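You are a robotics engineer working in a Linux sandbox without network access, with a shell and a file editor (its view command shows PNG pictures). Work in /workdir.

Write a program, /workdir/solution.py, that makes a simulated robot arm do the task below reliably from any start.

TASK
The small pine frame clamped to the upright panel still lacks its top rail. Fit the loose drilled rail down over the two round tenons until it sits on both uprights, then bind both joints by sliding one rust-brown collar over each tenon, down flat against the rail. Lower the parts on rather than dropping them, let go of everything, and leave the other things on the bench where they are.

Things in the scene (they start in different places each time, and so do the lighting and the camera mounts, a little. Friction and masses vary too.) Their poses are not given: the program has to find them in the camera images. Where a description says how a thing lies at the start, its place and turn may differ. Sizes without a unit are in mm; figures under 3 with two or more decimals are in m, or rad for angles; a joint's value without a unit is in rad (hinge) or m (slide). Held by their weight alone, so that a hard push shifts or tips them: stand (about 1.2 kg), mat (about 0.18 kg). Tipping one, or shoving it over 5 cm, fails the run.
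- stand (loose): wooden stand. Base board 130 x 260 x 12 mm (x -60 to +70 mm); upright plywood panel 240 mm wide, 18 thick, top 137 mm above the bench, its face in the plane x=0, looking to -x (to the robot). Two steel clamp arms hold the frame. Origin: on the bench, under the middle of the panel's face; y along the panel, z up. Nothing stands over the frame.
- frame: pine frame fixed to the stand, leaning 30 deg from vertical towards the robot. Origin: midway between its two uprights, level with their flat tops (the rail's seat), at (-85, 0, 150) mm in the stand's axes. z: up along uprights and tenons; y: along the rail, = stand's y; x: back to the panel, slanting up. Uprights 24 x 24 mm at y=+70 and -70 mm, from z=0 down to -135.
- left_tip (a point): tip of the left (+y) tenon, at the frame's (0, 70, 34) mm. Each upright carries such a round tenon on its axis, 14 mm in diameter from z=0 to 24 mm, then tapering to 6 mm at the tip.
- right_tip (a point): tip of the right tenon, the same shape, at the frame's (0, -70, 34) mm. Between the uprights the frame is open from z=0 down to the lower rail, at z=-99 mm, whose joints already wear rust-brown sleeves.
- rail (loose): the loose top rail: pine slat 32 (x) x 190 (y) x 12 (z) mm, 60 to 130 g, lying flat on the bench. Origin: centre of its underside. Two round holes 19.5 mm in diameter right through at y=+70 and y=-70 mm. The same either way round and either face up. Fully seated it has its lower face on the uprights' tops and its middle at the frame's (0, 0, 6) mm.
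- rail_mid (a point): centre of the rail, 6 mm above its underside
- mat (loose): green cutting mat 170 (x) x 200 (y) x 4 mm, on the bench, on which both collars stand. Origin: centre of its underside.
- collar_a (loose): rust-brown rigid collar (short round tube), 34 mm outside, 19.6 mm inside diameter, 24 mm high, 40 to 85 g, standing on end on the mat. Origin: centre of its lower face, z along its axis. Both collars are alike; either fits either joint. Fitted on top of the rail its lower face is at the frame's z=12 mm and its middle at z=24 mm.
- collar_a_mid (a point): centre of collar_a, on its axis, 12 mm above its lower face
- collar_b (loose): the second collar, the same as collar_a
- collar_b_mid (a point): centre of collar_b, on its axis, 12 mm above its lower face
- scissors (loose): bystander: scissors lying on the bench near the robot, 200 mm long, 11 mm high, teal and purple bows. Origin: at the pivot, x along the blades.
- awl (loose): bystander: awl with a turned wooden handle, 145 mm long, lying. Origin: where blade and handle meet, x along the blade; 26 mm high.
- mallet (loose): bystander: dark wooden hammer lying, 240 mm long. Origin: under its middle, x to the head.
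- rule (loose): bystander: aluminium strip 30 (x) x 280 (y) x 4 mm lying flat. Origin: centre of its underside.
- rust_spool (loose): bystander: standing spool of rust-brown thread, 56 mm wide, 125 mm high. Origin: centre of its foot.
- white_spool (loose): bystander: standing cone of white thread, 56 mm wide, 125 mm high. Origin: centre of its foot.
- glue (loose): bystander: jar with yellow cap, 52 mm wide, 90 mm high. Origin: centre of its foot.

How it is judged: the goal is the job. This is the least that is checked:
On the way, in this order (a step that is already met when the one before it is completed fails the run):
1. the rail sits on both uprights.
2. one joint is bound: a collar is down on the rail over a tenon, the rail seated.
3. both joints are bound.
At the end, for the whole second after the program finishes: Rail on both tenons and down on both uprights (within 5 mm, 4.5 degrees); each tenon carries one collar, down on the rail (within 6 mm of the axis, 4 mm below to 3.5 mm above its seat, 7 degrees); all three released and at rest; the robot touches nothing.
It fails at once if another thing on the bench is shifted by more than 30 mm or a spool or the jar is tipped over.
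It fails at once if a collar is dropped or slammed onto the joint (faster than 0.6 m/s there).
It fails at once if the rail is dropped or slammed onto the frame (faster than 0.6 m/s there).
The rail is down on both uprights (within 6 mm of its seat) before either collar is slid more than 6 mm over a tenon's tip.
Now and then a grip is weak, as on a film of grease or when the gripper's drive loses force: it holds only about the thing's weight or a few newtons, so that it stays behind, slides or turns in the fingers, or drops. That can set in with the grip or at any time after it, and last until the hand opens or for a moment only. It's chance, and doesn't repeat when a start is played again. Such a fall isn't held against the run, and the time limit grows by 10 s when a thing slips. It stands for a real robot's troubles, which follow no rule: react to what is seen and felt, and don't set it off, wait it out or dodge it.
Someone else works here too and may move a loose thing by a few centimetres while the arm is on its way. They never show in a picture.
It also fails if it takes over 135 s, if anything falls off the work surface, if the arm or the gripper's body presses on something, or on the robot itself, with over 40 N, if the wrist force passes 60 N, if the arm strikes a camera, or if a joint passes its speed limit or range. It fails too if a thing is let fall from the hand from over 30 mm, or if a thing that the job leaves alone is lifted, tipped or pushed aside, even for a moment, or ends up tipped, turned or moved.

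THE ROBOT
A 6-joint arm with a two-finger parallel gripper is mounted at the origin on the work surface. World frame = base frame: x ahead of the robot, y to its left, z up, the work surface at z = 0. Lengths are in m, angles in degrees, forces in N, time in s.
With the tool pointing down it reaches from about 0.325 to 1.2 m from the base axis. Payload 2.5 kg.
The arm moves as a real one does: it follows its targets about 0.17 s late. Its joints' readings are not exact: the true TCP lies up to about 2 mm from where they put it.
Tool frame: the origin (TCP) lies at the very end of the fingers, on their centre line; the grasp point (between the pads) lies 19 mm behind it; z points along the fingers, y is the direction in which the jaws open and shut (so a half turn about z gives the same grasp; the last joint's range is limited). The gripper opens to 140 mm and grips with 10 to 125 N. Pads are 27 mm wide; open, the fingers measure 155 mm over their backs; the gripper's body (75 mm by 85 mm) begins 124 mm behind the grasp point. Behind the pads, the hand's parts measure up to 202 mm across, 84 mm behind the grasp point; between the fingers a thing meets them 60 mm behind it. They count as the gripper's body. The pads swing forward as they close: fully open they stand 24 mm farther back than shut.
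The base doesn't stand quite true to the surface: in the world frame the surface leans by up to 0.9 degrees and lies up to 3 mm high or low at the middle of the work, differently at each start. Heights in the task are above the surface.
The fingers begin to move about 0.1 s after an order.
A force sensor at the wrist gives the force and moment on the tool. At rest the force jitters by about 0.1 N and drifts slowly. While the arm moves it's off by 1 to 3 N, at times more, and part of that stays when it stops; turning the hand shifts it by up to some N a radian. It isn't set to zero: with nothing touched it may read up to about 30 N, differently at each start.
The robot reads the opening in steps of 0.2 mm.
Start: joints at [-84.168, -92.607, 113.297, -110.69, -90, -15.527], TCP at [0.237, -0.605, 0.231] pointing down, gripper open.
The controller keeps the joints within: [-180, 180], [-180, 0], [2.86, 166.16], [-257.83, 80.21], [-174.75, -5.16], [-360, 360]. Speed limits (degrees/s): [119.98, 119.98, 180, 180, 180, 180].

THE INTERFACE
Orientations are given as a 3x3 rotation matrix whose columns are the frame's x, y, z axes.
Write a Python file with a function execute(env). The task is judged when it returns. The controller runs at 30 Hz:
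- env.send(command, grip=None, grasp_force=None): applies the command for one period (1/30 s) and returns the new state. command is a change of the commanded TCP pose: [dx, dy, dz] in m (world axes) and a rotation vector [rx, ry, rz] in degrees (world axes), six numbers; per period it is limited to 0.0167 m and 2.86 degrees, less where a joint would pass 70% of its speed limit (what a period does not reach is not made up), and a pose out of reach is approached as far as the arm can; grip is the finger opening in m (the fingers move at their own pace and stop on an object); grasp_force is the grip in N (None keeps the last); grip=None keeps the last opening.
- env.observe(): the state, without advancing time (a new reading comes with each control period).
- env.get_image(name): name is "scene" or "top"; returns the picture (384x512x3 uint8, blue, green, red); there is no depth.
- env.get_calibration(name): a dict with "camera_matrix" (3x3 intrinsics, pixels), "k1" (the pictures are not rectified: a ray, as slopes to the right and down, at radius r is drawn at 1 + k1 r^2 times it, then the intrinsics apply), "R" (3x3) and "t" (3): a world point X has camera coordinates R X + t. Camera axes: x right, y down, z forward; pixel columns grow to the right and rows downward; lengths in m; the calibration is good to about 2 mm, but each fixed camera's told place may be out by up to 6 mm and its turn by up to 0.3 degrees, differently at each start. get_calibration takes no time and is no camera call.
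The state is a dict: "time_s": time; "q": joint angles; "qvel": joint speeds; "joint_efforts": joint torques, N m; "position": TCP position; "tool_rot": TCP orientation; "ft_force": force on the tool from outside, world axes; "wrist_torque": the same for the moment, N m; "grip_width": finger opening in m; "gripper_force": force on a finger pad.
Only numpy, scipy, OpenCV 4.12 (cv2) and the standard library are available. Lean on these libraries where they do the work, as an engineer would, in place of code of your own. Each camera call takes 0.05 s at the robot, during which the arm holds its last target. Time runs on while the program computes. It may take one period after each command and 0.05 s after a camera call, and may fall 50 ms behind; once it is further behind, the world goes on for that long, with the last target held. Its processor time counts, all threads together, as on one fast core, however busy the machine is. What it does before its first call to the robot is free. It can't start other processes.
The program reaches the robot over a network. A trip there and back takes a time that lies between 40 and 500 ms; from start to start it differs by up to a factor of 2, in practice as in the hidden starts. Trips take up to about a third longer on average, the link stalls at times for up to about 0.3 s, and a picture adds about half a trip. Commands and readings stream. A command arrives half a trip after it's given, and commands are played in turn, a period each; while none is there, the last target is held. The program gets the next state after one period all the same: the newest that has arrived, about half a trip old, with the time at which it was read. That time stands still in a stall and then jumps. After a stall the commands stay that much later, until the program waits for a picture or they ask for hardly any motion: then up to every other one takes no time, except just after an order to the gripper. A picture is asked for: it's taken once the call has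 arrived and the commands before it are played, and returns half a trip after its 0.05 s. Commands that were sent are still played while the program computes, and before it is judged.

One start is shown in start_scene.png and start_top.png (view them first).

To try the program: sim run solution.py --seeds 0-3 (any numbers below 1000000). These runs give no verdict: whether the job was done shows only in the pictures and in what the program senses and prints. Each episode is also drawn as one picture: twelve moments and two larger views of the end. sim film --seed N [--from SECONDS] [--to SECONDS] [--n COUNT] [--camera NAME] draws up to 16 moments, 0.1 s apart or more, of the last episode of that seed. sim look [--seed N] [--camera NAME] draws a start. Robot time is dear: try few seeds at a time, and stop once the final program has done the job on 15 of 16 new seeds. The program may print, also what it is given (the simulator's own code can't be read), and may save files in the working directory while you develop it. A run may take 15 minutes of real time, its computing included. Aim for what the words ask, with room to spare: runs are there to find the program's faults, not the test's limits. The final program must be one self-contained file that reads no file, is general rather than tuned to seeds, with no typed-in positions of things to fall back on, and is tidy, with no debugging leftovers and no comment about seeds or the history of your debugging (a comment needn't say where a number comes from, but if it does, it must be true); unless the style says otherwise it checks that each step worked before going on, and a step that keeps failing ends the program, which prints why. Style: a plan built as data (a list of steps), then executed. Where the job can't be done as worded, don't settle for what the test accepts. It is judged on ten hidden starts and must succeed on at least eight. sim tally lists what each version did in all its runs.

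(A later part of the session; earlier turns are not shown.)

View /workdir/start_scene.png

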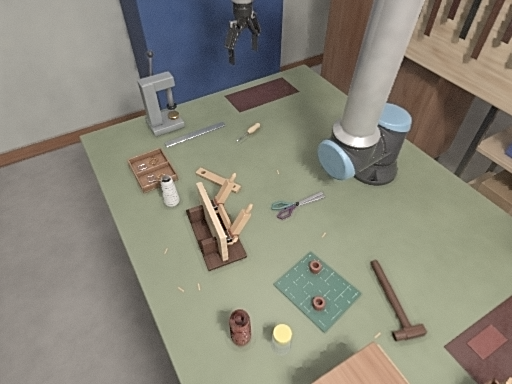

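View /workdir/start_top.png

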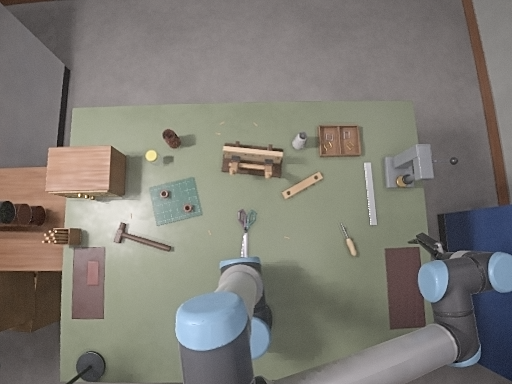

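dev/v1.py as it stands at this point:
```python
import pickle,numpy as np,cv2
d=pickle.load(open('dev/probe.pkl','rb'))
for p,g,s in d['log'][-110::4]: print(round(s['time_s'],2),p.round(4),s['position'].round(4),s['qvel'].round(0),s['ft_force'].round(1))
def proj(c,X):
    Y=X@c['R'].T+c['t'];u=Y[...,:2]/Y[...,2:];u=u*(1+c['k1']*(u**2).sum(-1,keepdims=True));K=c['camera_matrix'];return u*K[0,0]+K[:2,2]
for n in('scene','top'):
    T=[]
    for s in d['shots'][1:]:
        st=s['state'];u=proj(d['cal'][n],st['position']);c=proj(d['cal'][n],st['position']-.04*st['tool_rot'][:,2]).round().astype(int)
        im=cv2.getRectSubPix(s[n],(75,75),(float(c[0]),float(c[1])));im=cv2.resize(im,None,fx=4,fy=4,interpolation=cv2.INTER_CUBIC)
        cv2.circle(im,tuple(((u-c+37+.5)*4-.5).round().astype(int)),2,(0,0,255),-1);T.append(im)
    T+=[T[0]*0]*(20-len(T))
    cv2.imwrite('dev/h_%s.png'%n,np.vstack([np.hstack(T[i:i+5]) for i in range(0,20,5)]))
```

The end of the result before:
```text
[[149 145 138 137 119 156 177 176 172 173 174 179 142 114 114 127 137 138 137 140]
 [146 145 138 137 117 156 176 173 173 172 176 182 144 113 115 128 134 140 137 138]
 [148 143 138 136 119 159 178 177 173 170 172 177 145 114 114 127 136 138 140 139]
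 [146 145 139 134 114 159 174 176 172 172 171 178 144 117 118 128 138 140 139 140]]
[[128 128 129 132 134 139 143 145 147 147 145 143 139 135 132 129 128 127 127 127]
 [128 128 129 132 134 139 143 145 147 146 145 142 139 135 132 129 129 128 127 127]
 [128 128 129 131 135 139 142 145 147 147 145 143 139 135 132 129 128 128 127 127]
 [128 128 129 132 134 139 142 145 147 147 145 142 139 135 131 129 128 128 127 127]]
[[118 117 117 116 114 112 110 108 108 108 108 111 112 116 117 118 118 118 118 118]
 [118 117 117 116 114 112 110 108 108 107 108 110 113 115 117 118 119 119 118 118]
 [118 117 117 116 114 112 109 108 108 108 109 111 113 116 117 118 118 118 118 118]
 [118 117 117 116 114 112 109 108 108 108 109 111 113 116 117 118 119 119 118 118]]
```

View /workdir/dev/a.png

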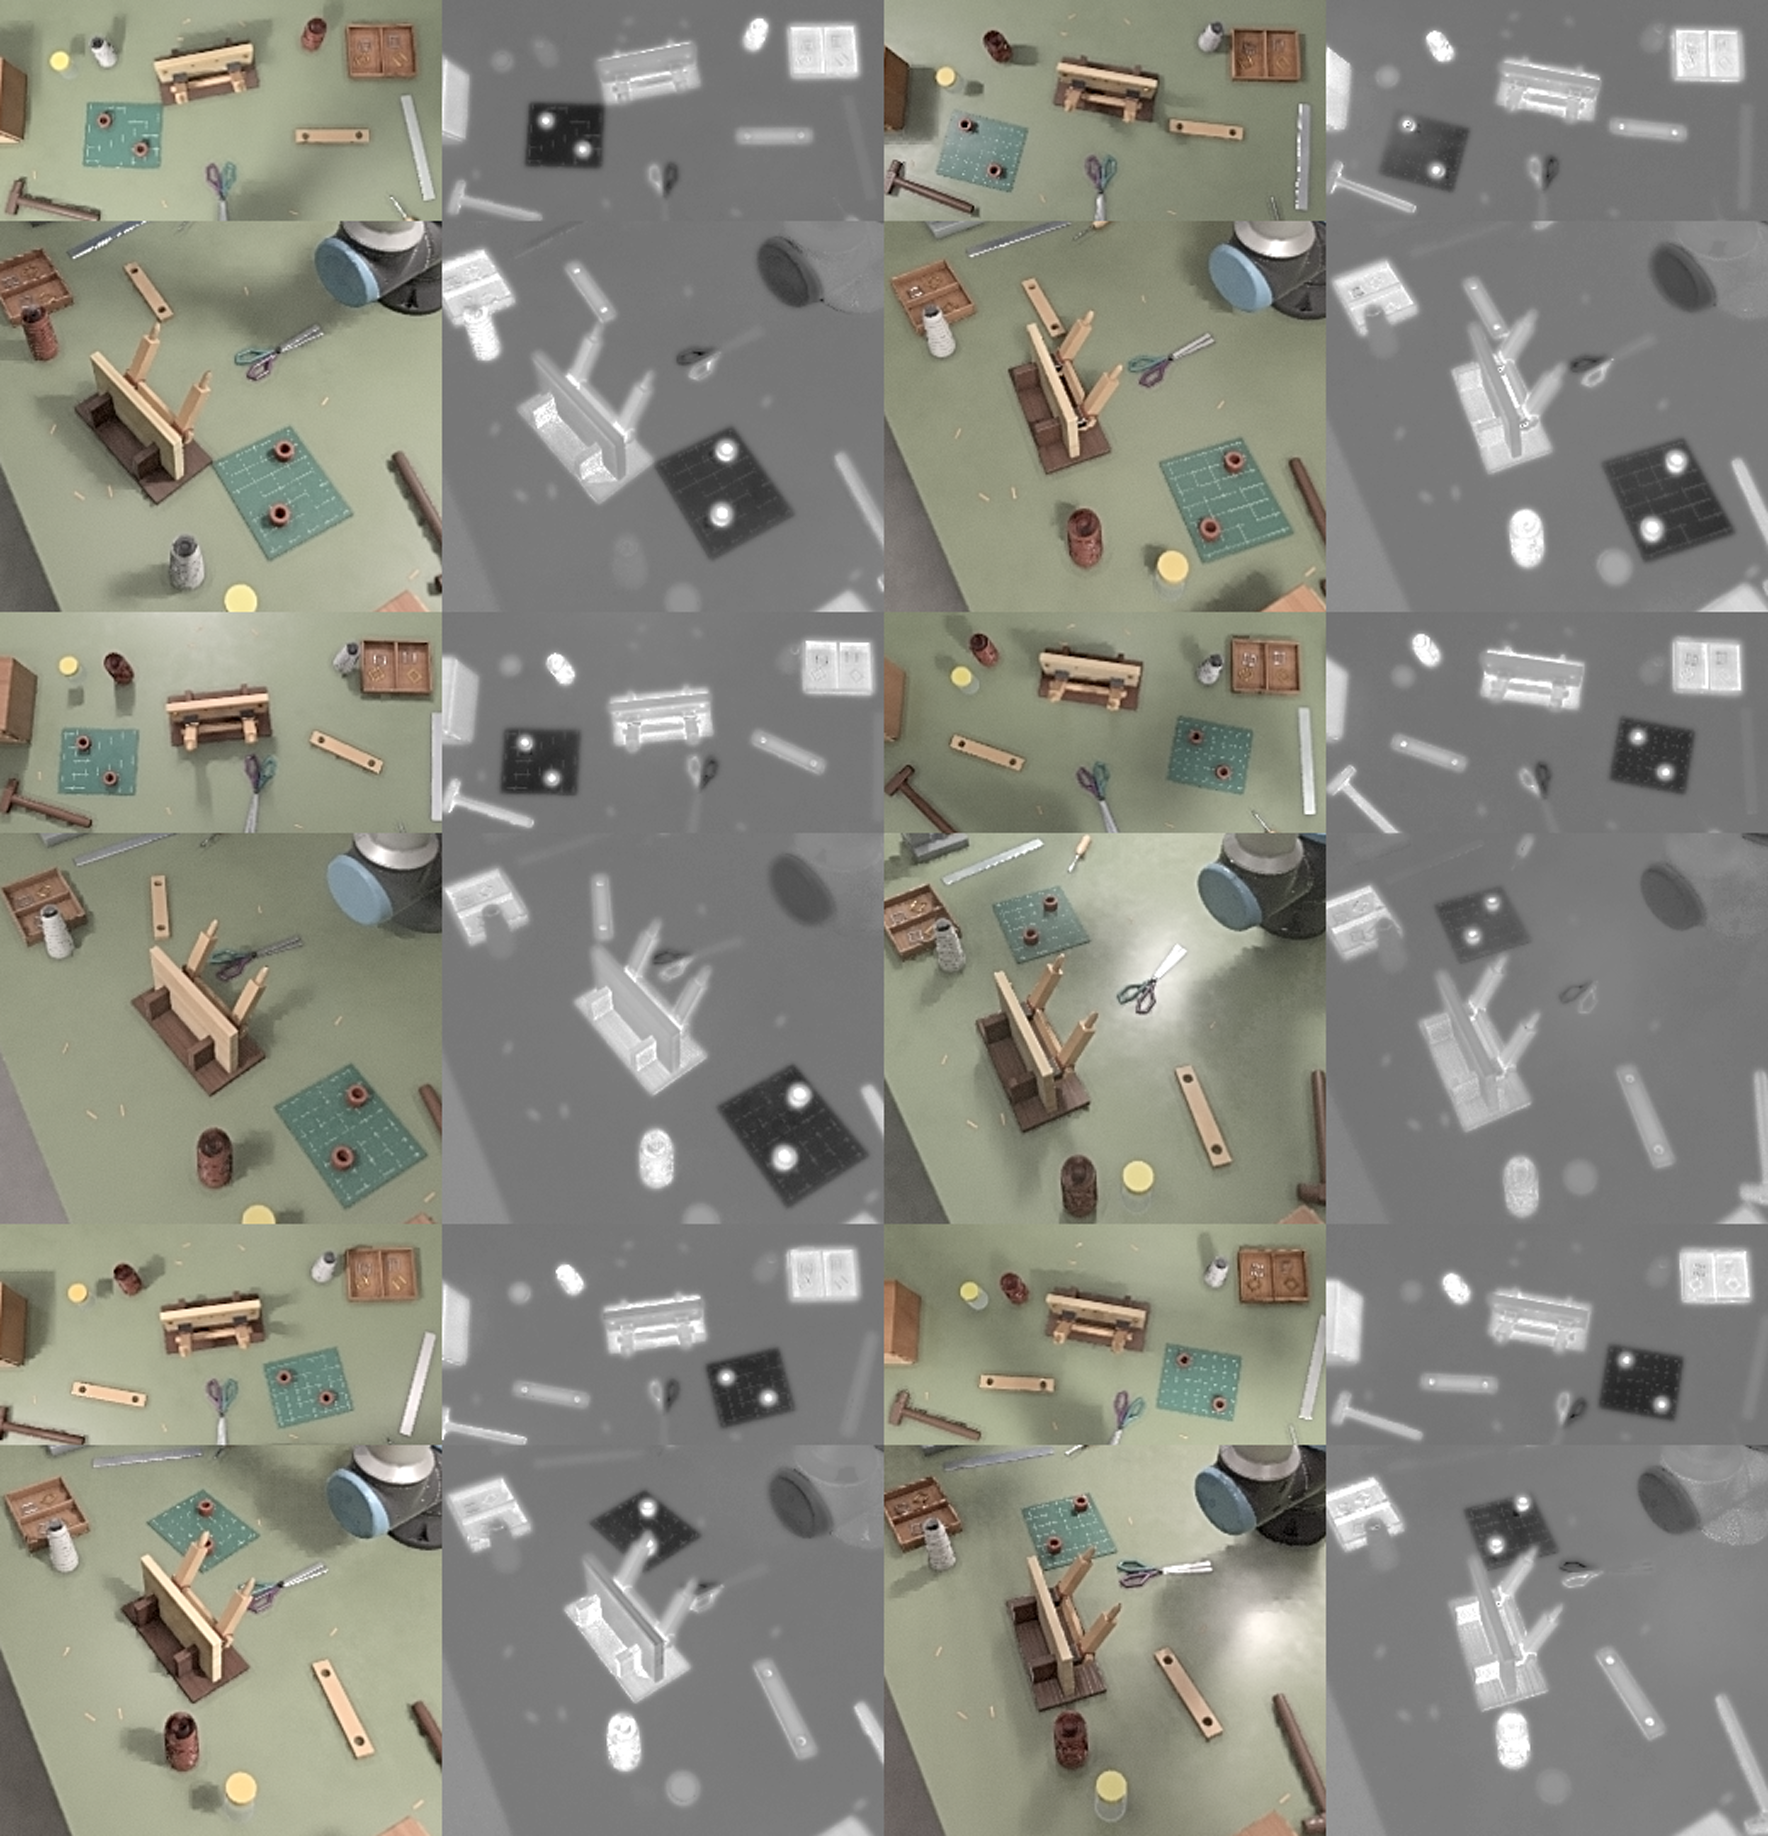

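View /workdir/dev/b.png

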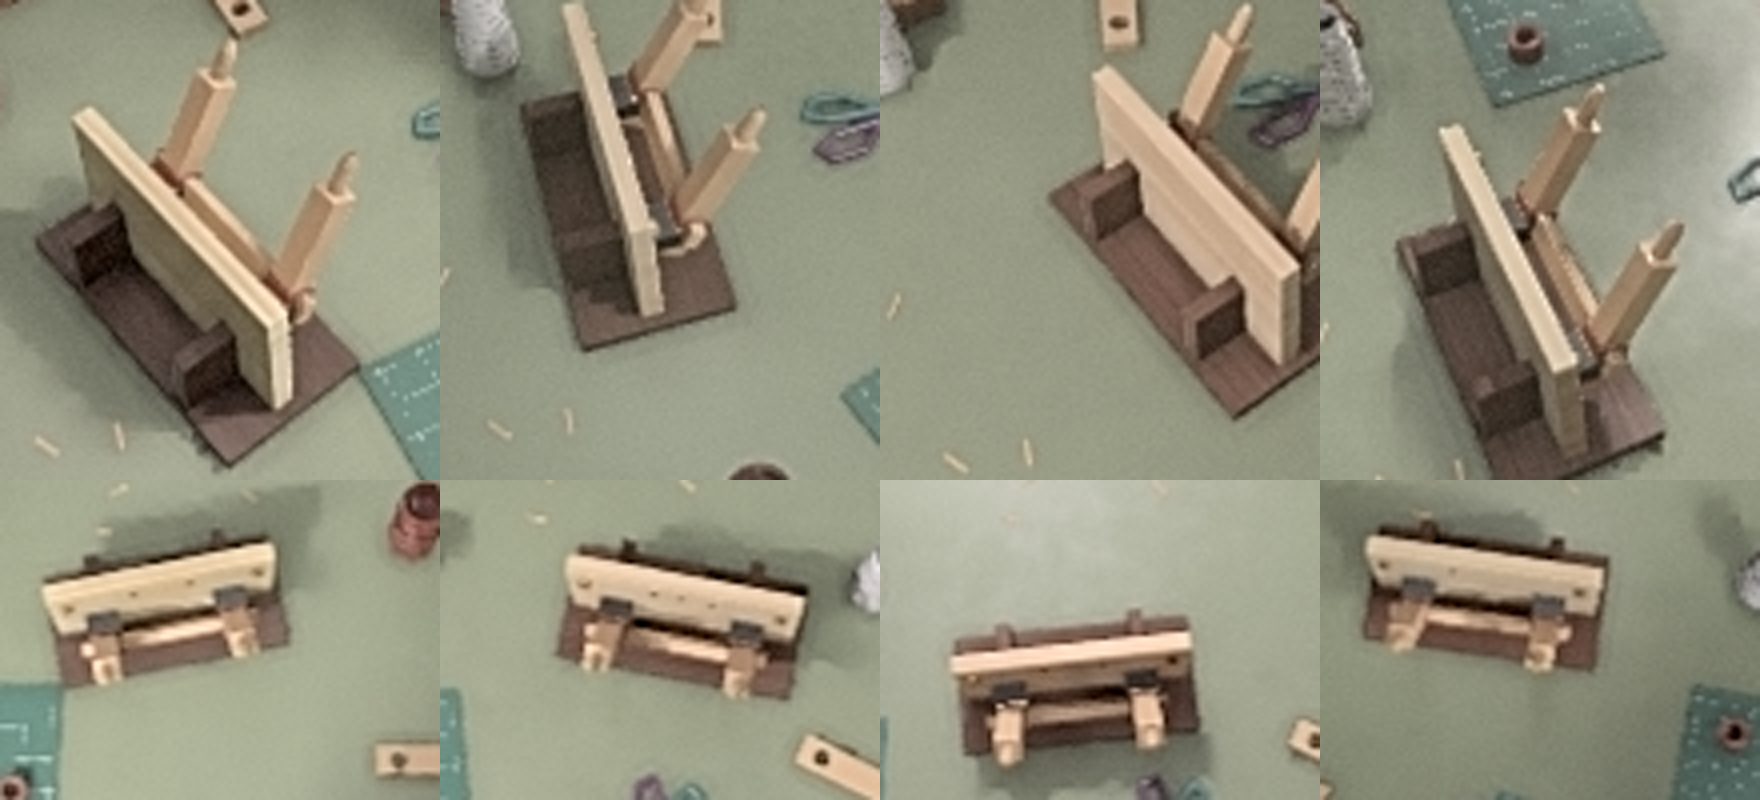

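```bash
cd /workdir; cat > dev/p1_head.py <<'E'
"""Fit the top rail of a leaning pine frame and bind both joints with collars.

Things are found by comparing drawings of their models with the two camera pictures. One
Kalman filter holds their poses, the lean of the bench and the errors of the cameras, which
are measured on the robot's own finger pads. The job is the list PLAN at the end of the file.
Lengths are in m and angles in rad unless marked otherwise. Poses are 4x4 matrices.
"""
from dataclasses import dataclass, field
from itertools import product

import cv2
import numpy as np
from numpy.linalg import inv, norm
from scipy.ndimage import uniform_filter1d
from scipy.spatial import ConvexHull
from scipy.spatial.transform import Rotation

MM = 1e-3
DEG = np.pi / 180
X, Y, Z = np.eye(3)


class StepFailed(Exception):
    """A step did not have the effect it should have had."""


# ---------------------------------------------------------------- poses

def pose(position=(0, 0, 0), turn=(0, 0, 0)):
    """Pose from a position and a rotation vector."""
    result = np.eye(4)
    result[:3, :3] = cv2.Rodrigues(np.array(turn, float))[0]
    result[:3, 3] = position
    return result


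def pose_from(rotation, position):
    result = np.eye(4)
    result[:3, :3], result[:3, 3] = rotation, position
    return result


def nudged(start, twist):
    """`start` shifted by twist[:3] and turned about its origin by twist[3:], in outer axes."""
    return pose_from(pose(turn=twist[3:])[:3, :3] @ start[:3, :3], start[:3, 3] + twist[:3])


def nudged_many(start, twists):
    result = np.tile(start, (len(twists), 1, 1))
    result[:, :3, :3] = Rotation.from_rotvec(twists[:, 3:]).as_matrix() @ start[:3, :3]
    result[:, :3, 3] += twists[:, :3]
    return result


def twist_between(start, end):
    turn = Rotation.from_matrix(end[:3, :3] @ start[:3, :3].T).as_rotvec()
    return np.r_[end[:3, 3] - start[:3, 3], turn]


def moved(start, shift):
    return pose(shift) @ start


def carried(by, points):
    return points @ by[:3, :3].T + by[:3, 3]


def spread(millimetres, degrees):
    """Six standard deviations of a pose."""
    return np.r_[np.broadcast_to(millimetres, 3) * MM, np.broadcast_to(degrees, 3) * DEG]


def grid(*axes):
    """All combinations of the given values, one per row."""
    return np.stack(np.meshgrid(*axes, indexing="ij"), -1).reshape(-1, len(axes)).astype(float)


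def span(limit, step):
    return np.arange(-int(limit / step), int(limit / step) + 1) * step


# ---------------------------------------------------------------- models

# Rough brightness and redness (Y and Cr) of each material; only the coarse search uses them.
COLOURS = {"bench": (135, 125), "unknown": (0, 0), "pine": (170, 146), "plywood": (170, 141),
           "dark wood": (70, 138), "slat": (175, 146), "hole": (75, 144), "rust": (100, 146),
           "bore": (50, 146), "pad": (48, 128)}
MATERIALS = list(COLOURS)
BENCH, UNKNOWN = 0, 1
BORE_RADIUS = 9.8 * MM


class Solid:
    """Convex hull of some points (in mm), perhaps drilled along z at the given y."""

    def __init__(self, material, points, at=np.eye(4), bores=(), lining="bore"):
        self.material, self.lining = MATERIALS.index(material), MATERIALS.index(lining)
        self.points = carried(at, np.array(points) * MM)
        self.planes = np.unique(ConvexHull(self.points).equations.round(6), axis=0)
        self.bores = [np.array([0, y * MM]) for y in bores]


def rings(*radius_and_height, sides=16):
    angles = np.arange(sides) * 2 * np.pi / sides
    return [(r * np.cos(a), r * np.sin(a), z) for r, z in radius_and_height for a in angles]


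FRAME = pose((-85 * MM, 0, 150 * MM), -30 * DEG * Y)   # in the stand's axes
TENON_Y = {"left": 70 * MM, "right": -70 * MM}
TENON_LENGTH = 34 * MM


def stand_model():
    solids = [Solid("dark wood", grid((-60, 70), (-130, 130), (0, 12))),
              Solid("plywood", grid((0, 18), (-120, 120), (12, 137))),
              Solid("unknown", grid((-14, 14), (-98, 98), (-122, -90)), FRAME)]
    for y in TENON_Y.values():
        joint = FRAME @ pose(y * Y)
        solids += [Solid("pine", grid((-12, 12), (-12, 12), (-135, 0)), joint),
                   Solid("pine", rings((7, 0), (7, 24), (3, 34), sides=12), joint),
                   Solid("unknown", grid((-36, 0), (-19, 19), (45, 72)), pose(y * Y)),
                   Solid("unknown", grid((18, 68), (-16, 10) if y > 0 else (-10, 16), (12, 76)),
                         pose(y * Y))]
    return solids


STAND = stand_model()
# The origins of the rail and of a collar are at their centres.
RAIL = [Solid("slat", grid((-16, 16), (-95, 95), (-6, 6)), bores=(-70, 70), lining="hole")]
COLLAR = [Solid("rust", rings((17.1, -12), (17.1, 12), sides=20), bores=(0,))]


def pad_setback(opening):
    """How far behind the TCP the pads end: they swing on 100 mm links, 24 mm in all."""
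    return 0.1 * (1 - np.sqrt(1 - (opening / 0.2 - 0.049) ** 2))


def hand_model(opening):
    """The two pads and, as shapes that merely hide things, their links and the body."""
    gap, back = opening / 2 / MM, pad_setback(opening) / MM
    solids = [Solid("unknown", rings((44, -140), (48, -250), sides=10))]
    for side in (1, -1):
        outline = [(gap - 1, -60 - back), (gap + 14, -56 - back), (gap + 36, -72 - back),
                   (68 + 0.4 * gap, -160), (62, -195), (8, -150)]
        solids += [Solid("pad", grid((-13.5, 13.5), (side * gap, side * (gap + 7.5)),
                                     (-65 - back, -back))),
                   Solid("unknown", [(x, side * y, z) for x in (-19, 19) for y, z in outline])]
    return solids


# ---------------------------------------------------------------- kinematics

SHOULDER_HEIGHT, UPPER_ARM, FOREARM = 0.1807, 0.6127, 0.57155
WRIST_OFFSET, WRIST_LINK, TOOL_LENGTH = 0.17415, 0.11985, 0.35985
JOINT_RANGE = np.array([[-180, 180], [-180, 0], [2.86, 166.16], [-257.83, 80.21],
                        [-174.75, -5.16], [-360, 360]]) * DEG
JOINT_SPEED = np.array([120, 120, 180, 180, 180, 180]) * DEG


def arm_posture(tools):
    """Joint angles for a stack of tool poses (NaN if out of reach), and the arm's links
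    as (one end, other end, radius)."""
    tool_x, tool_z, tcp = tools[:, :3, 0], tools[:, :3, 2], tools[:, :3, 3]
    wrist = tcp - TOOL_LENGTH * tool_z
    with np.errstate(invalid="ignore"):
        q1 = (np.arctan2(wrist[:, 1], wrist[:, 0])
              - np.arcsin(WRIST_OFFSET / norm(wrist[:, :2], axis=1)))
        ahead = np.c_[np.cos(q1), np.sin(q1), 0 * q1]
        left = np.cross(Z, ahead)
        link = np.cross(tool_z, left)
        link /= norm(link, axis=1, keepdims=True)
        corner = wrist - WRIST_LINK * link
        reach, rise = np.vecdot(corner, ahead), corner[:, 2] - SHOULDER_HEIGHT
        q3 = np.arccos((reach ** 2 + rise ** 2 - UPPER_ARM ** 2 - FOREARM ** 2)
                       / (2 * UPPER_ARM * FOREARM))
    q2 = -np.arctan2(rise, reach) - np.arctan2(FOREARM * np.sin(q3),
                                               UPPER_ARM + FOREARM * np.cos(q3))
    q4 = -np.pi / 2 - np.arctan2(link[:, 2], np.vecdot(link, ahead)) - q2 - q3
    q5 = -np.arccos(np.vecdot(tool_z, left))
    q6 = np.arctan2(np.vecdot(tool_x, link), -np.vecdot(tools[:, :3, 1], link))
    shoulder = SHOULDER_HEIGHT * Z + 0 * left
    elbow = shoulder + UPPER_ARM * (np.cos(q2)[:, None] * ahead - np.sin(q2)[:, None] * Z)
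    forearm_end = corner - (WRIST_OFFSET - 0.039) * left
    links = [(tcp - 0.25 * tool_z, wrist - 0.06 * tool_z, 0.052),
             (wrist, corner - 0.06 * link, 0.052),
             (corner, forearm_end - 0.06 * left, 0.06),
             (forearm_end, elbow + 0.039 * left, 0.055),
             (elbow - 0.03 * left, elbow + 0.25 * left, 0.075),
             (elbow + 0.176 * left, shoulder + 0.176 * left, 0.065),
             (shoulder - 0.07 * left, shoulder + 0.25 * left, 0.09),
             (0 * shoulder, shoulder, 0.095)]
    return np.c_[q1, q2, q3, q4, q5, q6], links


E
cat > dev/p2_vision.py <<'E'
# ---------------------------------------------------------------- pictures

CAMERAS = ("scene", "top")
PICTURE_SIZE = np.array([512, 384])
SUBPIXELS = np.array([(i + 0.5, 2 * i % 5 + 0.5) for i in range(5)]) / 5 - 0.5
CHANNEL_BLUR = (0.75, 1.45)     # pixels; the pictures' colour is softer than their brightness
CHANNEL_NOISE = (14.0, 2.0)     # how far a pixel may differ from the fitted drawing


def blur(image, sigma):
    return cv2.GaussianBlur(image, (0, 0), sigma).reshape(image.shape)


def filled(values, known, sigma):
    """`values` continued smoothly outwards from the pixels that are `known`."""
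    known = known.astype(np.float32)[..., None]
    sums = np.dstack([values * known, known]).astype(np.float32)
    sums = blur(sums, sigma) + 1e-3 * blur(sums, 3 * sigma)
    return sums[..., :-1] / (sums[..., -1:] + 1e-12)


def grown(mask, pixels):
    disc = cv2.getStructuringElement(cv2.MORPH_ELLIPSE, (2 * pixels + 1,) * 2)
    return cv2.dilate(mask.astype(np.uint8), disc) > 0


class Lens:
    """Maps between camera coordinates and pixels."""

    def __init__(self, calibration):
        matrix, self.k1 = np.array(calibration["camera_matrix"]), float(calibration["k1"])
        self.focal, self.centre = np.diag(matrix)[:2], matrix[:2, 2]

    def pixels(self, points):
        u, v = points[..., 0] / points[..., 2], points[..., 1] / points[..., 2]
        stretch = 1 + self.k1 * (u * u + v * v)
        return np.stack([u * stretch, v * stretch], -1) * self.focal + self.centre

    def rays(self, pixels):
        drawn = slopes = ((pixels - self.centre) / self.focal).astype(np.float32)
        for _ in range(3):
            slopes = drawn / (1 + self.k1 * (slopes[..., :1] ** 2 + slopes[..., 1:] ** 2))
        return np.concatenate([slopes, np.ones_like(slopes[..., :1])], -1)

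    def window(self, points, margin):
        """Corners of the part of the picture that holds the points."""
        pixels = self.pixels(points)
        return (np.clip(np.floor(pixels.min(0) - margin), 0, PICTURE_SIZE).astype(int),
                np.clip(np.ceil(pixels.max(0) + margin + 1), 0, PICTURE_SIZE).astype(int))


class Drawing:
    """Ray-cast drawing of solids in a window of a picture, with several rays per pixel."""

    def __init__(self, lens, low, high, subpixels=SUBPIXELS):
        self.lens, self.low, self.high = lens, low, high
        self.window = np.s_[low[1]:high[1], low[0]:high[0]]
        self.rays = lens.rays(np.mgrid[self.window].transpose(1, 2, 0)[:, :, None, ::-1]
                              + subpixels)
        self.nearness = np.zeros(self.rays.shape[:3], np.float32)   # 1 / depth
        self.material = np.zeros(self.rays.shape[:3], int)
        self.normal = np.zeros_like(self.rays)

    def add(self, solids, at):
        """Draw solids at a pose in camera axes. Returns how near they are along each ray."""
        own = np.zeros_like(self.nearness)
        eye = inv(at)[:3, 3]
        for solid in solids:
            low, high = self.lens.window(carried(at, solid.points), 1)
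            low, high = np.maximum(low, self.low) - self.low, np.minimum(high, self.high) - self.low
            if (high <= low).any():
                continue
            part = np.s_[low[1]:high[1], low[0]:high[0]]
            rays = self.rays[part].reshape(-1, 3) @ at[:3, :3].astype(np.float32)
            normals = solid.planes[:, :3]
            distance = normals @ eye + solid.planes[:, 3]
            front = distance > 0
            nearness = (-normals / distance[:, None]).astype(np.float32) @ rays.T
            enter = nearness[front].min(0)
            hit = np.flatnonzero(enter > np.maximum(nearness[~front].max(0), 0))
            normal = normals[front][nearness[:, hit][front].argmin(0)]
            material = np.full(len(hit), solid.material)
            for bore in solid.bores:
                radial = (eye + rays[hit] / enter[hit, None])[:, :2] - bore
                inside = norm(radial, axis=1) < BORE_RADIUS
                material[inside] = solid.lining
                normal[inside] = np.pad(radial[inside] / BORE_RADIUS, ((0, 0), (0, 1)))
            index = np.unravel_index(hit, own[part].shape)
            own[part][index] = np.maximum(own[part][index], enter[hit])
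            seen = enter[hit] > self.nearness[part][index]
            index = tuple(i[seen] for i in index)
            self.nearness[part][index] = enter[hit][seen]
            self.material[part][index] = material[seen]
            self.normal[part][index] = normal[seen] @ at[:3, :3].T
        return own

    def surface(self, nearness):
        """For each pixel, a point in camera axes as deep as the closest drawn pixels."""
        nearest = nearness.max(2)
        smooth = filled(nearest[..., None], nearest > 0, 1.0)
        return self.rays.mean(2) / np.maximum(smooth, 0.1)

    def shading_terms(self):
        """Per pixel: the share of each material, and that share times the surface normal."""
        terms = []
        for material in np.unique(self.material[self.material > UNKNOWN]):
            share = (self.material == material) / np.float32(self.material.shape[2])
            terms += [share.sum(2), (share[:, :, None, :] @ self.normal)[:, :, 0]]
        return np.dstack(terms).astype(np.float32)


class View:
    """One picture as brightness and redness, and the pixels that the arm covers in it."""

    def __init__(self, lens, picture, links, world_to_camera):
        self.lens = lens
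        self.image = cv2.cvtColor(picture, cv2.COLOR_BGR2YCrCb)[..., :2].astype(np.float32)
        self.image[..., 0] = blur(self.image[..., 0].copy(), 0.65)
        self.soft = blur(self.image, 0.8)
        arm = np.zeros(picture.shape[:2], np.uint8)
        for one, other, radius in links:
            centres = carried(world_to_camera, np.linspace(one[0], other[0], 12))
            for centre in centres[norm(centres[:, :2], axis=1) < 1.2 * centres[:, 2]]:
                size = lens.focal[0] * radius * norm(centre) / centre[2] ** 2
                cv2.circle(arm, lens.pixels(centre).astype(int), int(size) + 3, 1, -1)
        self.arm = arm > 0

    def draw(self, solids, at, others):
        """Drawing of a window round the solids with the other things in it, and the solids'
        own nearness along each ray. None if they are outside the picture."""
        low, high = self.lens.window(carried(at, np.vstack([s.points for s in solids])), 7)
        if (high - low).min() < 10:
            return None, None
        drawing = Drawing(self.lens, low, high)
        for other in others:
            drawing.add(*other)
        return drawing, drawing.add(solids, at)

    def align(self, solids, at, others):
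        """Normal equations (6x6, 6) for the twist, in camera axes, that brings the drawing
        of the solids onto the picture. The colours are fitted along the way."""
        hessian, gradient = np.zeros((6, 6)), np.zeros(6)
        drawing, own = self.draw(solids, at, others)
        if drawing is None:
            return hessian, gradient
        known = drawing.material != UNKNOWN
        shown = ((own >= drawing.nearness) & (own > 0) & known).any(2)
        hidden = ((own < drawing.nearness) & (own > 0)).any(2)
        clear = ~grown(~known.all(2) | self.arm[drawing.window], 1)
        use = clear & grown(shown, 2) & ~grown(hidden, 1)
        if (use & shown).sum() < 15:
            return hessian, gradient
        points = drawing.surface(own)[use]
        zoom = self.lens.focal[0] / points[:, 2:]
        flows = []
        for axis in (0, 1):
            shift = zoom * (np.eye(3)[axis] - points[:, axis:axis + 1] / points[:, 2:] * Z)
            flows.append(np.c_[shift, np.cross(points - at[:3, 3], shift)])
        terms = drawing.shading_terms()
        empty = (drawing.material <= UNKNOWN).mean(2, dtype=np.float32)
        for channel, (sigma, noise) in enumerate(zip(CHANNEL_BLUR, CHANNEL_NOISE)):
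            seen = self.image[drawing.window][..., channel]
            basis, share = blur(terms, sigma), blur(empty, sigma)
            behind = filled(seen[..., None], clear & (share > 0.95), 1.3)[..., 0]
            rows, rest = basis[clear].astype(float), (seen - share * behind)[clear]
            colours = np.linalg.solve(rows.T @ rows + 1e-2 * np.eye(rows.shape[1]), rows.T @ rest)
            painted = basis @ colours
            error = (seen - painted - share * behind)[use] / noise
            slopes = np.gradient(painted) + behind * np.array(np.gradient(share))
            change = -(slopes[1][use, None] * flows[0] + slopes[0][use, None] * flows[1]) / noise
            weighted = change.T / (1 + error ** 2) / (2 * sigma) ** 2
            hessian += weighted @ change
            gradient += weighted @ error
        return hessian, gradient


class Pattern:
    """Points on and round a thing with the colours expected there, to score trial poses."""
    WEIGHTS = np.array([1, 5], np.float32)
    POINTS = 160

    def __init__(self, view, solids, at, others):
        self.view = view
        self.points = np.zeros((0, 3), np.float32)
        drawing, own = view.draw(solids, at, ())
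        if drawing is None or not (drawing.material > UNKNOWN).any():
            return
        colours = np.array(list(COLOURS.values()), np.float32)[drawing.material].mean(2)
        colours = np.dstack([blur(colours[..., c].copy(), sigma + 0.3)
                             for c, sigma in enumerate(CHANNEL_BLUR)])
        use = (grown((drawing.material > UNKNOWN).any(2), 3)
               & ~grown((drawing.material == UNKNOWN).any(2), 2))
        pick = np.random.default_rng(0).permutation(use.sum())[:self.POINTS]
        self.points = carried(inv(at), drawing.surface(own)[use][pick]).astype(np.float32)
        self.colours = colours[use][pick] * self.WEIGHTS
        self.cover = view.arm * np.float32(10)
        for other_solids, other_at in others:
            points = carried(other_at, np.vstack([s.points for s in other_solids]))
            cover = Drawing(view.lens, *view.lens.window(points, 1), np.zeros((1, 2)))
            nearness = cover.add(other_solids, other_at)[..., 0]
            self.cover[cover.window] = np.maximum(self.cover[cover.window], nearness)

    def compare(self, poses):
        """For poses in camera axes: likeness (up to 1) and the share of points in sight."""
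        if not len(self.points):
            return np.zeros((2, len(poses)))
        poses = poses.astype(np.float32)
        points = self.points @ poses[:, :3, :3].transpose(0, 2, 1) + poses[:, None, :3, 3]
        pixels = self.view.lens.pixels(points).astype(np.float32)
        cover = cv2.remap(self.cover, pixels, None, cv2.INTER_NEAREST, borderValue=10)
        visible = (cover * points[..., 2] < 1).astype(np.float32)[:, None]
        count = visible.sum(2) + 1e-3
        seen = cv2.remap(self.view.soft, pixels, None, cv2.INTER_LINEAR) * self.WEIGHTS
        seen -= visible @ seen / count[..., None]
        wanted = self.colours - visible @ self.colours / count[..., None]
        agreement = (visible @ (2 * seen * wanted)).sum((1, 2))
        energy = (visible @ (seen ** 2 + wanted ** 2)).sum((1, 2)) + 100 * count[:, 0]
        return agreement / energy, count[:, 0] / len(self.points)


@dataclass
class Look:
    """Pictures taken with the arm at rest."""
    tool: np.ndarray
    opening: float
    views: dict


# ---------------------------------------------------------------- estimate of the scene

FIXED = spread(0.01, 0.001)
ON_BENCH = spread((20, 20, 0.3), (0.1, 0.1, 15))


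@dataclass
class Body:
    solids: list = field(default_factory=list)
    parent: str = None
    anchor: np.ndarray = None   # pose in the parent, but for the filter's twist; None if not known


class Scene:
    """Poses of cameras, bench, hand and things: a twist each, in one iterated Kalman filter."""

    def __init__(self, calibrations):
        self.bodies = {name: Body() for name in (*CAMERAS, "bench", "hand")}
        self.bodies.update(stand=Body(STAND), rail=Body(RAIL),
                           collar_a=Body(COLLAR), collar_b=Body(COLLAR))
        self.slot = {name: slice(6 * i, 6 * i + 6) for i, name in enumerate(self.bodies)}
        self.mean = np.zeros(6 * len(self.bodies))
        self.covariance = np.eye(len(self.mean))
        self.lenses = {name: Lens(told) for name, told in calibrations.items()}
        for name, told in calibrations.items():
            self.place(name, None, inv(pose_from(told["R"], told["t"])), spread(4, 0.2))
        self.place("bench", None, np.eye(4), spread((0.01, 0.01, 5), (0.5, 0.5, 0.001)))

    def pose(self, name):
        if name is None:
            return np.eye(4)
        body = self.bodies[name]
        return self.pose(body.parent) @ nudged(body.anchor, self.mean[self.slot[name]])

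    def relative(self, name, to):
        return inv(self.pose(to)) @ self.pose(name)

    def place(self, name, parent, anchor, deviations):
        """Forget where a body was and put it at `anchor` in `parent`."""
        body, slot = self.bodies[name], self.slot[name]
        body.parent, body.anchor = parent, anchor
        self.mean[slot] = self.covariance[slot] = self.covariance[:, slot] = 0
        self.covariance[slot, slot] = np.diag(deviations ** 2)

    def forget(self, name):
        self.bodies[name].anchor = None

    def knows(self, name):
        return self.bodies[name].anchor is not None

    def pose_hand(self, look):
        self.bodies["hand"].solids = hand_model(look.opening)
        self.place("hand", None, look.tool, spread(0.6, 0.1))

    def _in_camera(self, camera, name):
        """A body's solids and pose in camera axes, and the same for all the others."""
        others = [(body.solids, self.relative(other, camera)) for other, body in self.bodies.items()
                  if body.solids and other != name and self.knows(other)]
        return self.bodies[name].solids, self.relative(name, camera), others

    def _jacobian(self, camera, name):
        """How a body's pose in camera axes changes with the filter's twists."""
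        jacobian = np.zeros((6, len(self.mean)))
        to_camera = inv(self.pose(camera))[:3, :3]
        centre = self.pose(name)[:3, 3]
        chain = [(camera, -1)]
        while name:
            chain.append((name, 1))
            name = self.bodies[name].parent
        for link, sign in chain:
            axes = sign * to_camera @ self.pose(self.bodies[link].parent)[:3, :3]
            lever = to_camera @ (centre - self.pose(link)[:3, 3])
            jacobian[:, self.slot[link]] = np.block([[axes, np.cross(axes.T, lever).T],
                                                     [0 * axes, axes]])
        return jacobian

    def refine(self, look, names, start=0):
        """Update the filter by fitting the named bodies to the pictures."""
        prior_mean, prior = self.mean.copy(), inv(self.covariance)
        self.mean += start
        drawing_error = np.diag(spread(0.5, 0.3) ** 2)
        for _ in range(8):
            information, pull = prior.copy(), prior @ (prior_mean - self.mean)
            jacobians = []
            for (camera, view), name in product(look.views.items(), names):
                hessian, gradient = view.align(*self._in_camera(camera, name))
                jacobian = self._jacobian(camera, name)
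                gain = jacobian.T @ inv(np.eye(6) + hessian @ drawing_error)
                information += gain @ hessian @ jacobian
                pull += gain @ gradient
                jacobians.append(jacobian)
            step = np.linalg.solve(information, pull)
            self.mean += step
            if np.abs(np.array(jacobians) @ step / spread(0.15, 0.3)).max() < 1:
                break
        self.covariance = inv((information + information.T) / 2)

    def scorer(self, look, name, cameras=CAMERAS):
        """Function that rates a stack of poses of a body in its parent against the pictures:
        it returns their likeness and how many whole views' worth of the body is in sight."""
        parent = self.bodies[name].parent
        patterns = [(Pattern(look.views[camera], *self._in_camera(camera, name)),
                     self.relative(parent, camera)) for camera in cameras]

        def score(poses):
            batches = np.array_split(poses, len(poses) // 500 + 1)
            likeness, sight = np.stack([np.hstack([pattern.compare(to_camera @ b) for b in batches])
                                        for pattern, to_camera in patterns], 1)
            return (likeness * sight).sum(0) / (sight.sum(0) + 0.1), sight.sum(0)
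        return score

    def search(self, look, name, trials, steps, cameras=CAMERAS):
        """The best of some trial poses of a body in its parent, improved within about the
        spacing `steps` (a twist) of the trials, and its likeness."""
        score = self.scorer(look, name, cameras)
        random = np.random.default_rng(0)
        likeness = score(trials)[0]
        for scale, leaders in ((0.6, 8), (0.3, 3), (0.15, 1)):
            best = trials[np.argsort(-likeness)[:leaders]]
            twists = random.normal(size=(240 // leaders, 6)) * steps * scale
            trials = np.vstack([best] + [nudged_many(b, twists) for b in best])
            likeness = score(trials)[0]
        return trials[likeness.argmax()], likeness.max()

    def likeness(self, look, name, cameras=CAMERAS):
        here = self.relative(name, self.bodies[name].parent)
        return [value[0] for value in self.scorer(look, name, cameras)(here[None])]

    def calibrate(self, look):
        """Correct both cameras by where they show the finger pads."""
        start = np.zeros_like(self.mean)
        for camera in CAMERAS:
            eye = self.pose(camera)
            shifts = grid(span(18 * MM, 2 * MM), span(18 * MM, 2 * MM), 0) @ eye[:3, :3].T
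            trials = nudged_many(look.tool, np.pad(shifts, ((0, 0), (0, 3))))
            likeness = self.scorer(look, "hand", [camera])(trials)[0]
            print('cal', camera, likeness.max().round(2), shifts[likeness.argmax()].round(4))  #DBG
            if likeness.max() < 0.4:
                raise StepFailed(f"the {camera} camera does not show the finger pads")
            start[self.slot[camera]][:3] = -shifts[likeness.argmax()]
        self.refine(look, ["hand"], start)

    def take(self, pictures, tool, opening):
        links = arm_posture(tool[None])[1]
        look = Look(tool, opening, {name: View(self.lenses[name], picture, links, inv(self.pose(name)))
                                    for name, picture in pictures.items()})
        self.pose_hand(look)
        return look


E
cat > dev/lib.py <<'E'
import pickle,glob,time,os
os.environ['OPENBLAS_NUM_THREADS']='1'
exec(open('/workdir/dev/p1_head.py').read()+open('/workdir/dev/p2_vision.py').read())
cv2.setNumThreads(1)
np.set_printoptions(linewidth=200,suppress=True,precision=3)
def overlay(sc,look,pics,cam,name,size=75,z=4,centre=None):
    v=look.views[cam];c=v.lens.pixels(sc.relative(name,cam)[:3,3] if centre is None else carried(sc.relative(name,cam),np.array(centre))).round().astype(int)
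    low=np.clip(c-size//2,0,PICTURE_SIZE-size);high=low+size
    sub=(grid(range(z),range(z))[:,::-1]+.5)/z-.5
    d=Drawing(v.lens,low,high,sub)
    for n,b in sc.bodies.items():
        if b.solids and sc.knows(n): d.add(b.solids,sc.relative(n,cam))
    m=d.material.reshape(size,size,z,z).transpose(0,2,1,3).reshape(size*z,size*z)
    im=cv2.resize(pics[cam][d.window],None,fx=z,fy=z,interpolation=cv2.INTER_CUBIC)
    e=(m!=np.roll(m,1,0))|(m!=np.roll(m,1,1));u=cv2.dilate((m==1).astype(np.uint8),np.ones((3,3)))>0
    im[e&~u]=(0,0,255);im[e&u]=(255,100,0)
    a=cv2.resize(v.arm[d.window].astype(np.uint8),None,fx=z,fy=z,interpolation=cv2.INTER_NEAREST)
    im[(a!=np.roll(a,1,0))|(a!=np.roll(a,1,1))]=(0,255,255)
    return im
def sheet(T,n,f):
    T=T+[T[0]*0]*(-len(T)%n);cv2.imwrite(f,np.vstack([np.hstack(T[i:i+n]) for i in range(0,len(T),n)]))
E
cat > dev/t1.py <<'E'
exec(open('/workdir/dev/lib.py').read())
d=pickle.load(open('dev/probe.pkl','rb'))
sc=Scene(d['cal'])
def L(i):
    s=d['shots'][i];st=s['state'];p={n:s[n] for n in CAMERAS}
    return sc.take(p,pose_from(st['tool_rot'],st['position']),st['grip_width']),p
for i in (0,7,11,16):
    st=d['shots'][i]['state'];print(arm_posture(pose_from(st['tool_rot'],st['position'])[None])[0]/DEG-st['q'])
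t=time.time();l,p=L(8);sc.calibrate(l);print(time.time()-t,sc.mean[:12]*1000)
l,p=L(16);sc.calibrate(l);print(sc.mean[:12]*1000)
T={c:[] for c in CAMERAS}
for i in range(1,18):
    l,p=L(i);m,P=sc.mean.copy(),sc.covariance.copy()
    for c in CAMERAS:T[c].append(overlay(sc,l,p,c,'hand',centre=(0,0,-.06)))
    sc.place('hand',None,l.tool,spread(5,.1));sc.covariance[:12]=0;sc.covariance[:,:12]=0;sc.covariance[:12,:12]=np.eye(12)*1e-12
    sc.refine(l,['hand']);print(i,sc.mean[sc.slot['hand']][:3]*1000,np.sqrt(np.diag(sc.covariance))[sc.slot['hand']][:3]*1000,np.array([sc.likeness(l,'hand',[c]) for c in CAMERAS]).ravel())
    sc.mean,sc.covariance=m,P
for c in CAMERAS: sheet(T[c],6,'dev/h_%s.png'%c)
E
python3 dev/t1.py
```

```text
[[ -0.014  -0.048   0.021   0.027   0.    121.065]]
[[   0.028   -0.08    -0.029    0.091   -0.01  -155.915]]
[[  0.007  -0.06   -0.007   0.065  -0.003 -14.623]]
[[  -0.038   -0.101   -0.034    0.129    0.024 -296.494]]
cal scene 0.71 [-0.007  0.     0.003]
cal top 0.7 [0. 0. 0.]
0.05865144729614258 [ 3.048  1.047 -0.516  0.581 -2.459  2.159 -0.794 -0.802  0.618 -0.631  0.686 -0.06 ]
cal scene 0.59 [-0.001 -0.001  0.001]
cal top 0.46 [ 0.01  -0.     0.002]
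[ 5.109  1.184 -0.85  -0.65  -4.188 -1.292 -1.086 -0.943 -1.024 -1.599  1.34   3.269]
1 [-0.69  -0.897  0.288] [1.875 3.241 3.577] [0.793 1.    0.    0.   ]
2 [ 0.061 -0.376  0.958] [1.757 3.088 3.4  ] [0.714 1.    0.    0.   ]
3 [-1.886  2.878  0.656] [1.57  2.75  3.017] [0.559 1.    0.301 0.48 ]
4 [-1.08   0.056  1.018] [1.787 3.156 3.491] [0.594 1.    0.    0.   ]
5 [-0.85  -0.332  0.351] [1.856 3.253 3.585] [0.757 1.    0.    0.   ]
6 [-0.778 -0.451 -0.89 ] [0.573 0.957 1.409] [0.837 1.    0.565 1.   ]
7 [ 0.136  0.375 -0.091] [0.692 0.891 1.445] [0.804 1.    0.726 1.   ]
8 [-0.248 -0.494 -0.874] [0.645 0.853 1.304] [0.724 1.    0.686 1.   ]
9 [-0.23   2.97   1.654] [1.642 2.668 3.309] [0.78 1.   0.   0.  ]
10 [-0.187  1.892  1.35 ] [1.66  2.425 3.353] [0.802 1.    0.155 1.   ]
11 [-1.016  2.481  0.146] [1.614 2.883 3.235] [0.791 1.    0.    0.   ]
12 [-0.861 -0.767  0.251] [1.81  1.603 4.082] [ 0.42   1.    -0.1    0.371]
13 [ 1.09  -0.603  0.028] [1.877 1.627 4.122] [0.441 1.    0.    0.   ]
14 [ 0.393 -0.79  -0.688] [1.914 1.706 4.325] [0.118 1.    0.    0.   ]
15 [ 0.195 -0.024 -0.143] [1.963 1.783 4.418] [0.473 1.    0.    0.   ]
16 [0.089 0.667 1.691] [0.727 0.635 1.552] [0.529 1.    0.451 1.   ]
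17 [-0.471 -0.348 -3.046] [0.586 0.619 1.402] [0.486 1.    0.386 1.   ]
```

View /workdir/dev/h_scene.png

View /workdir/dev/h_top.png

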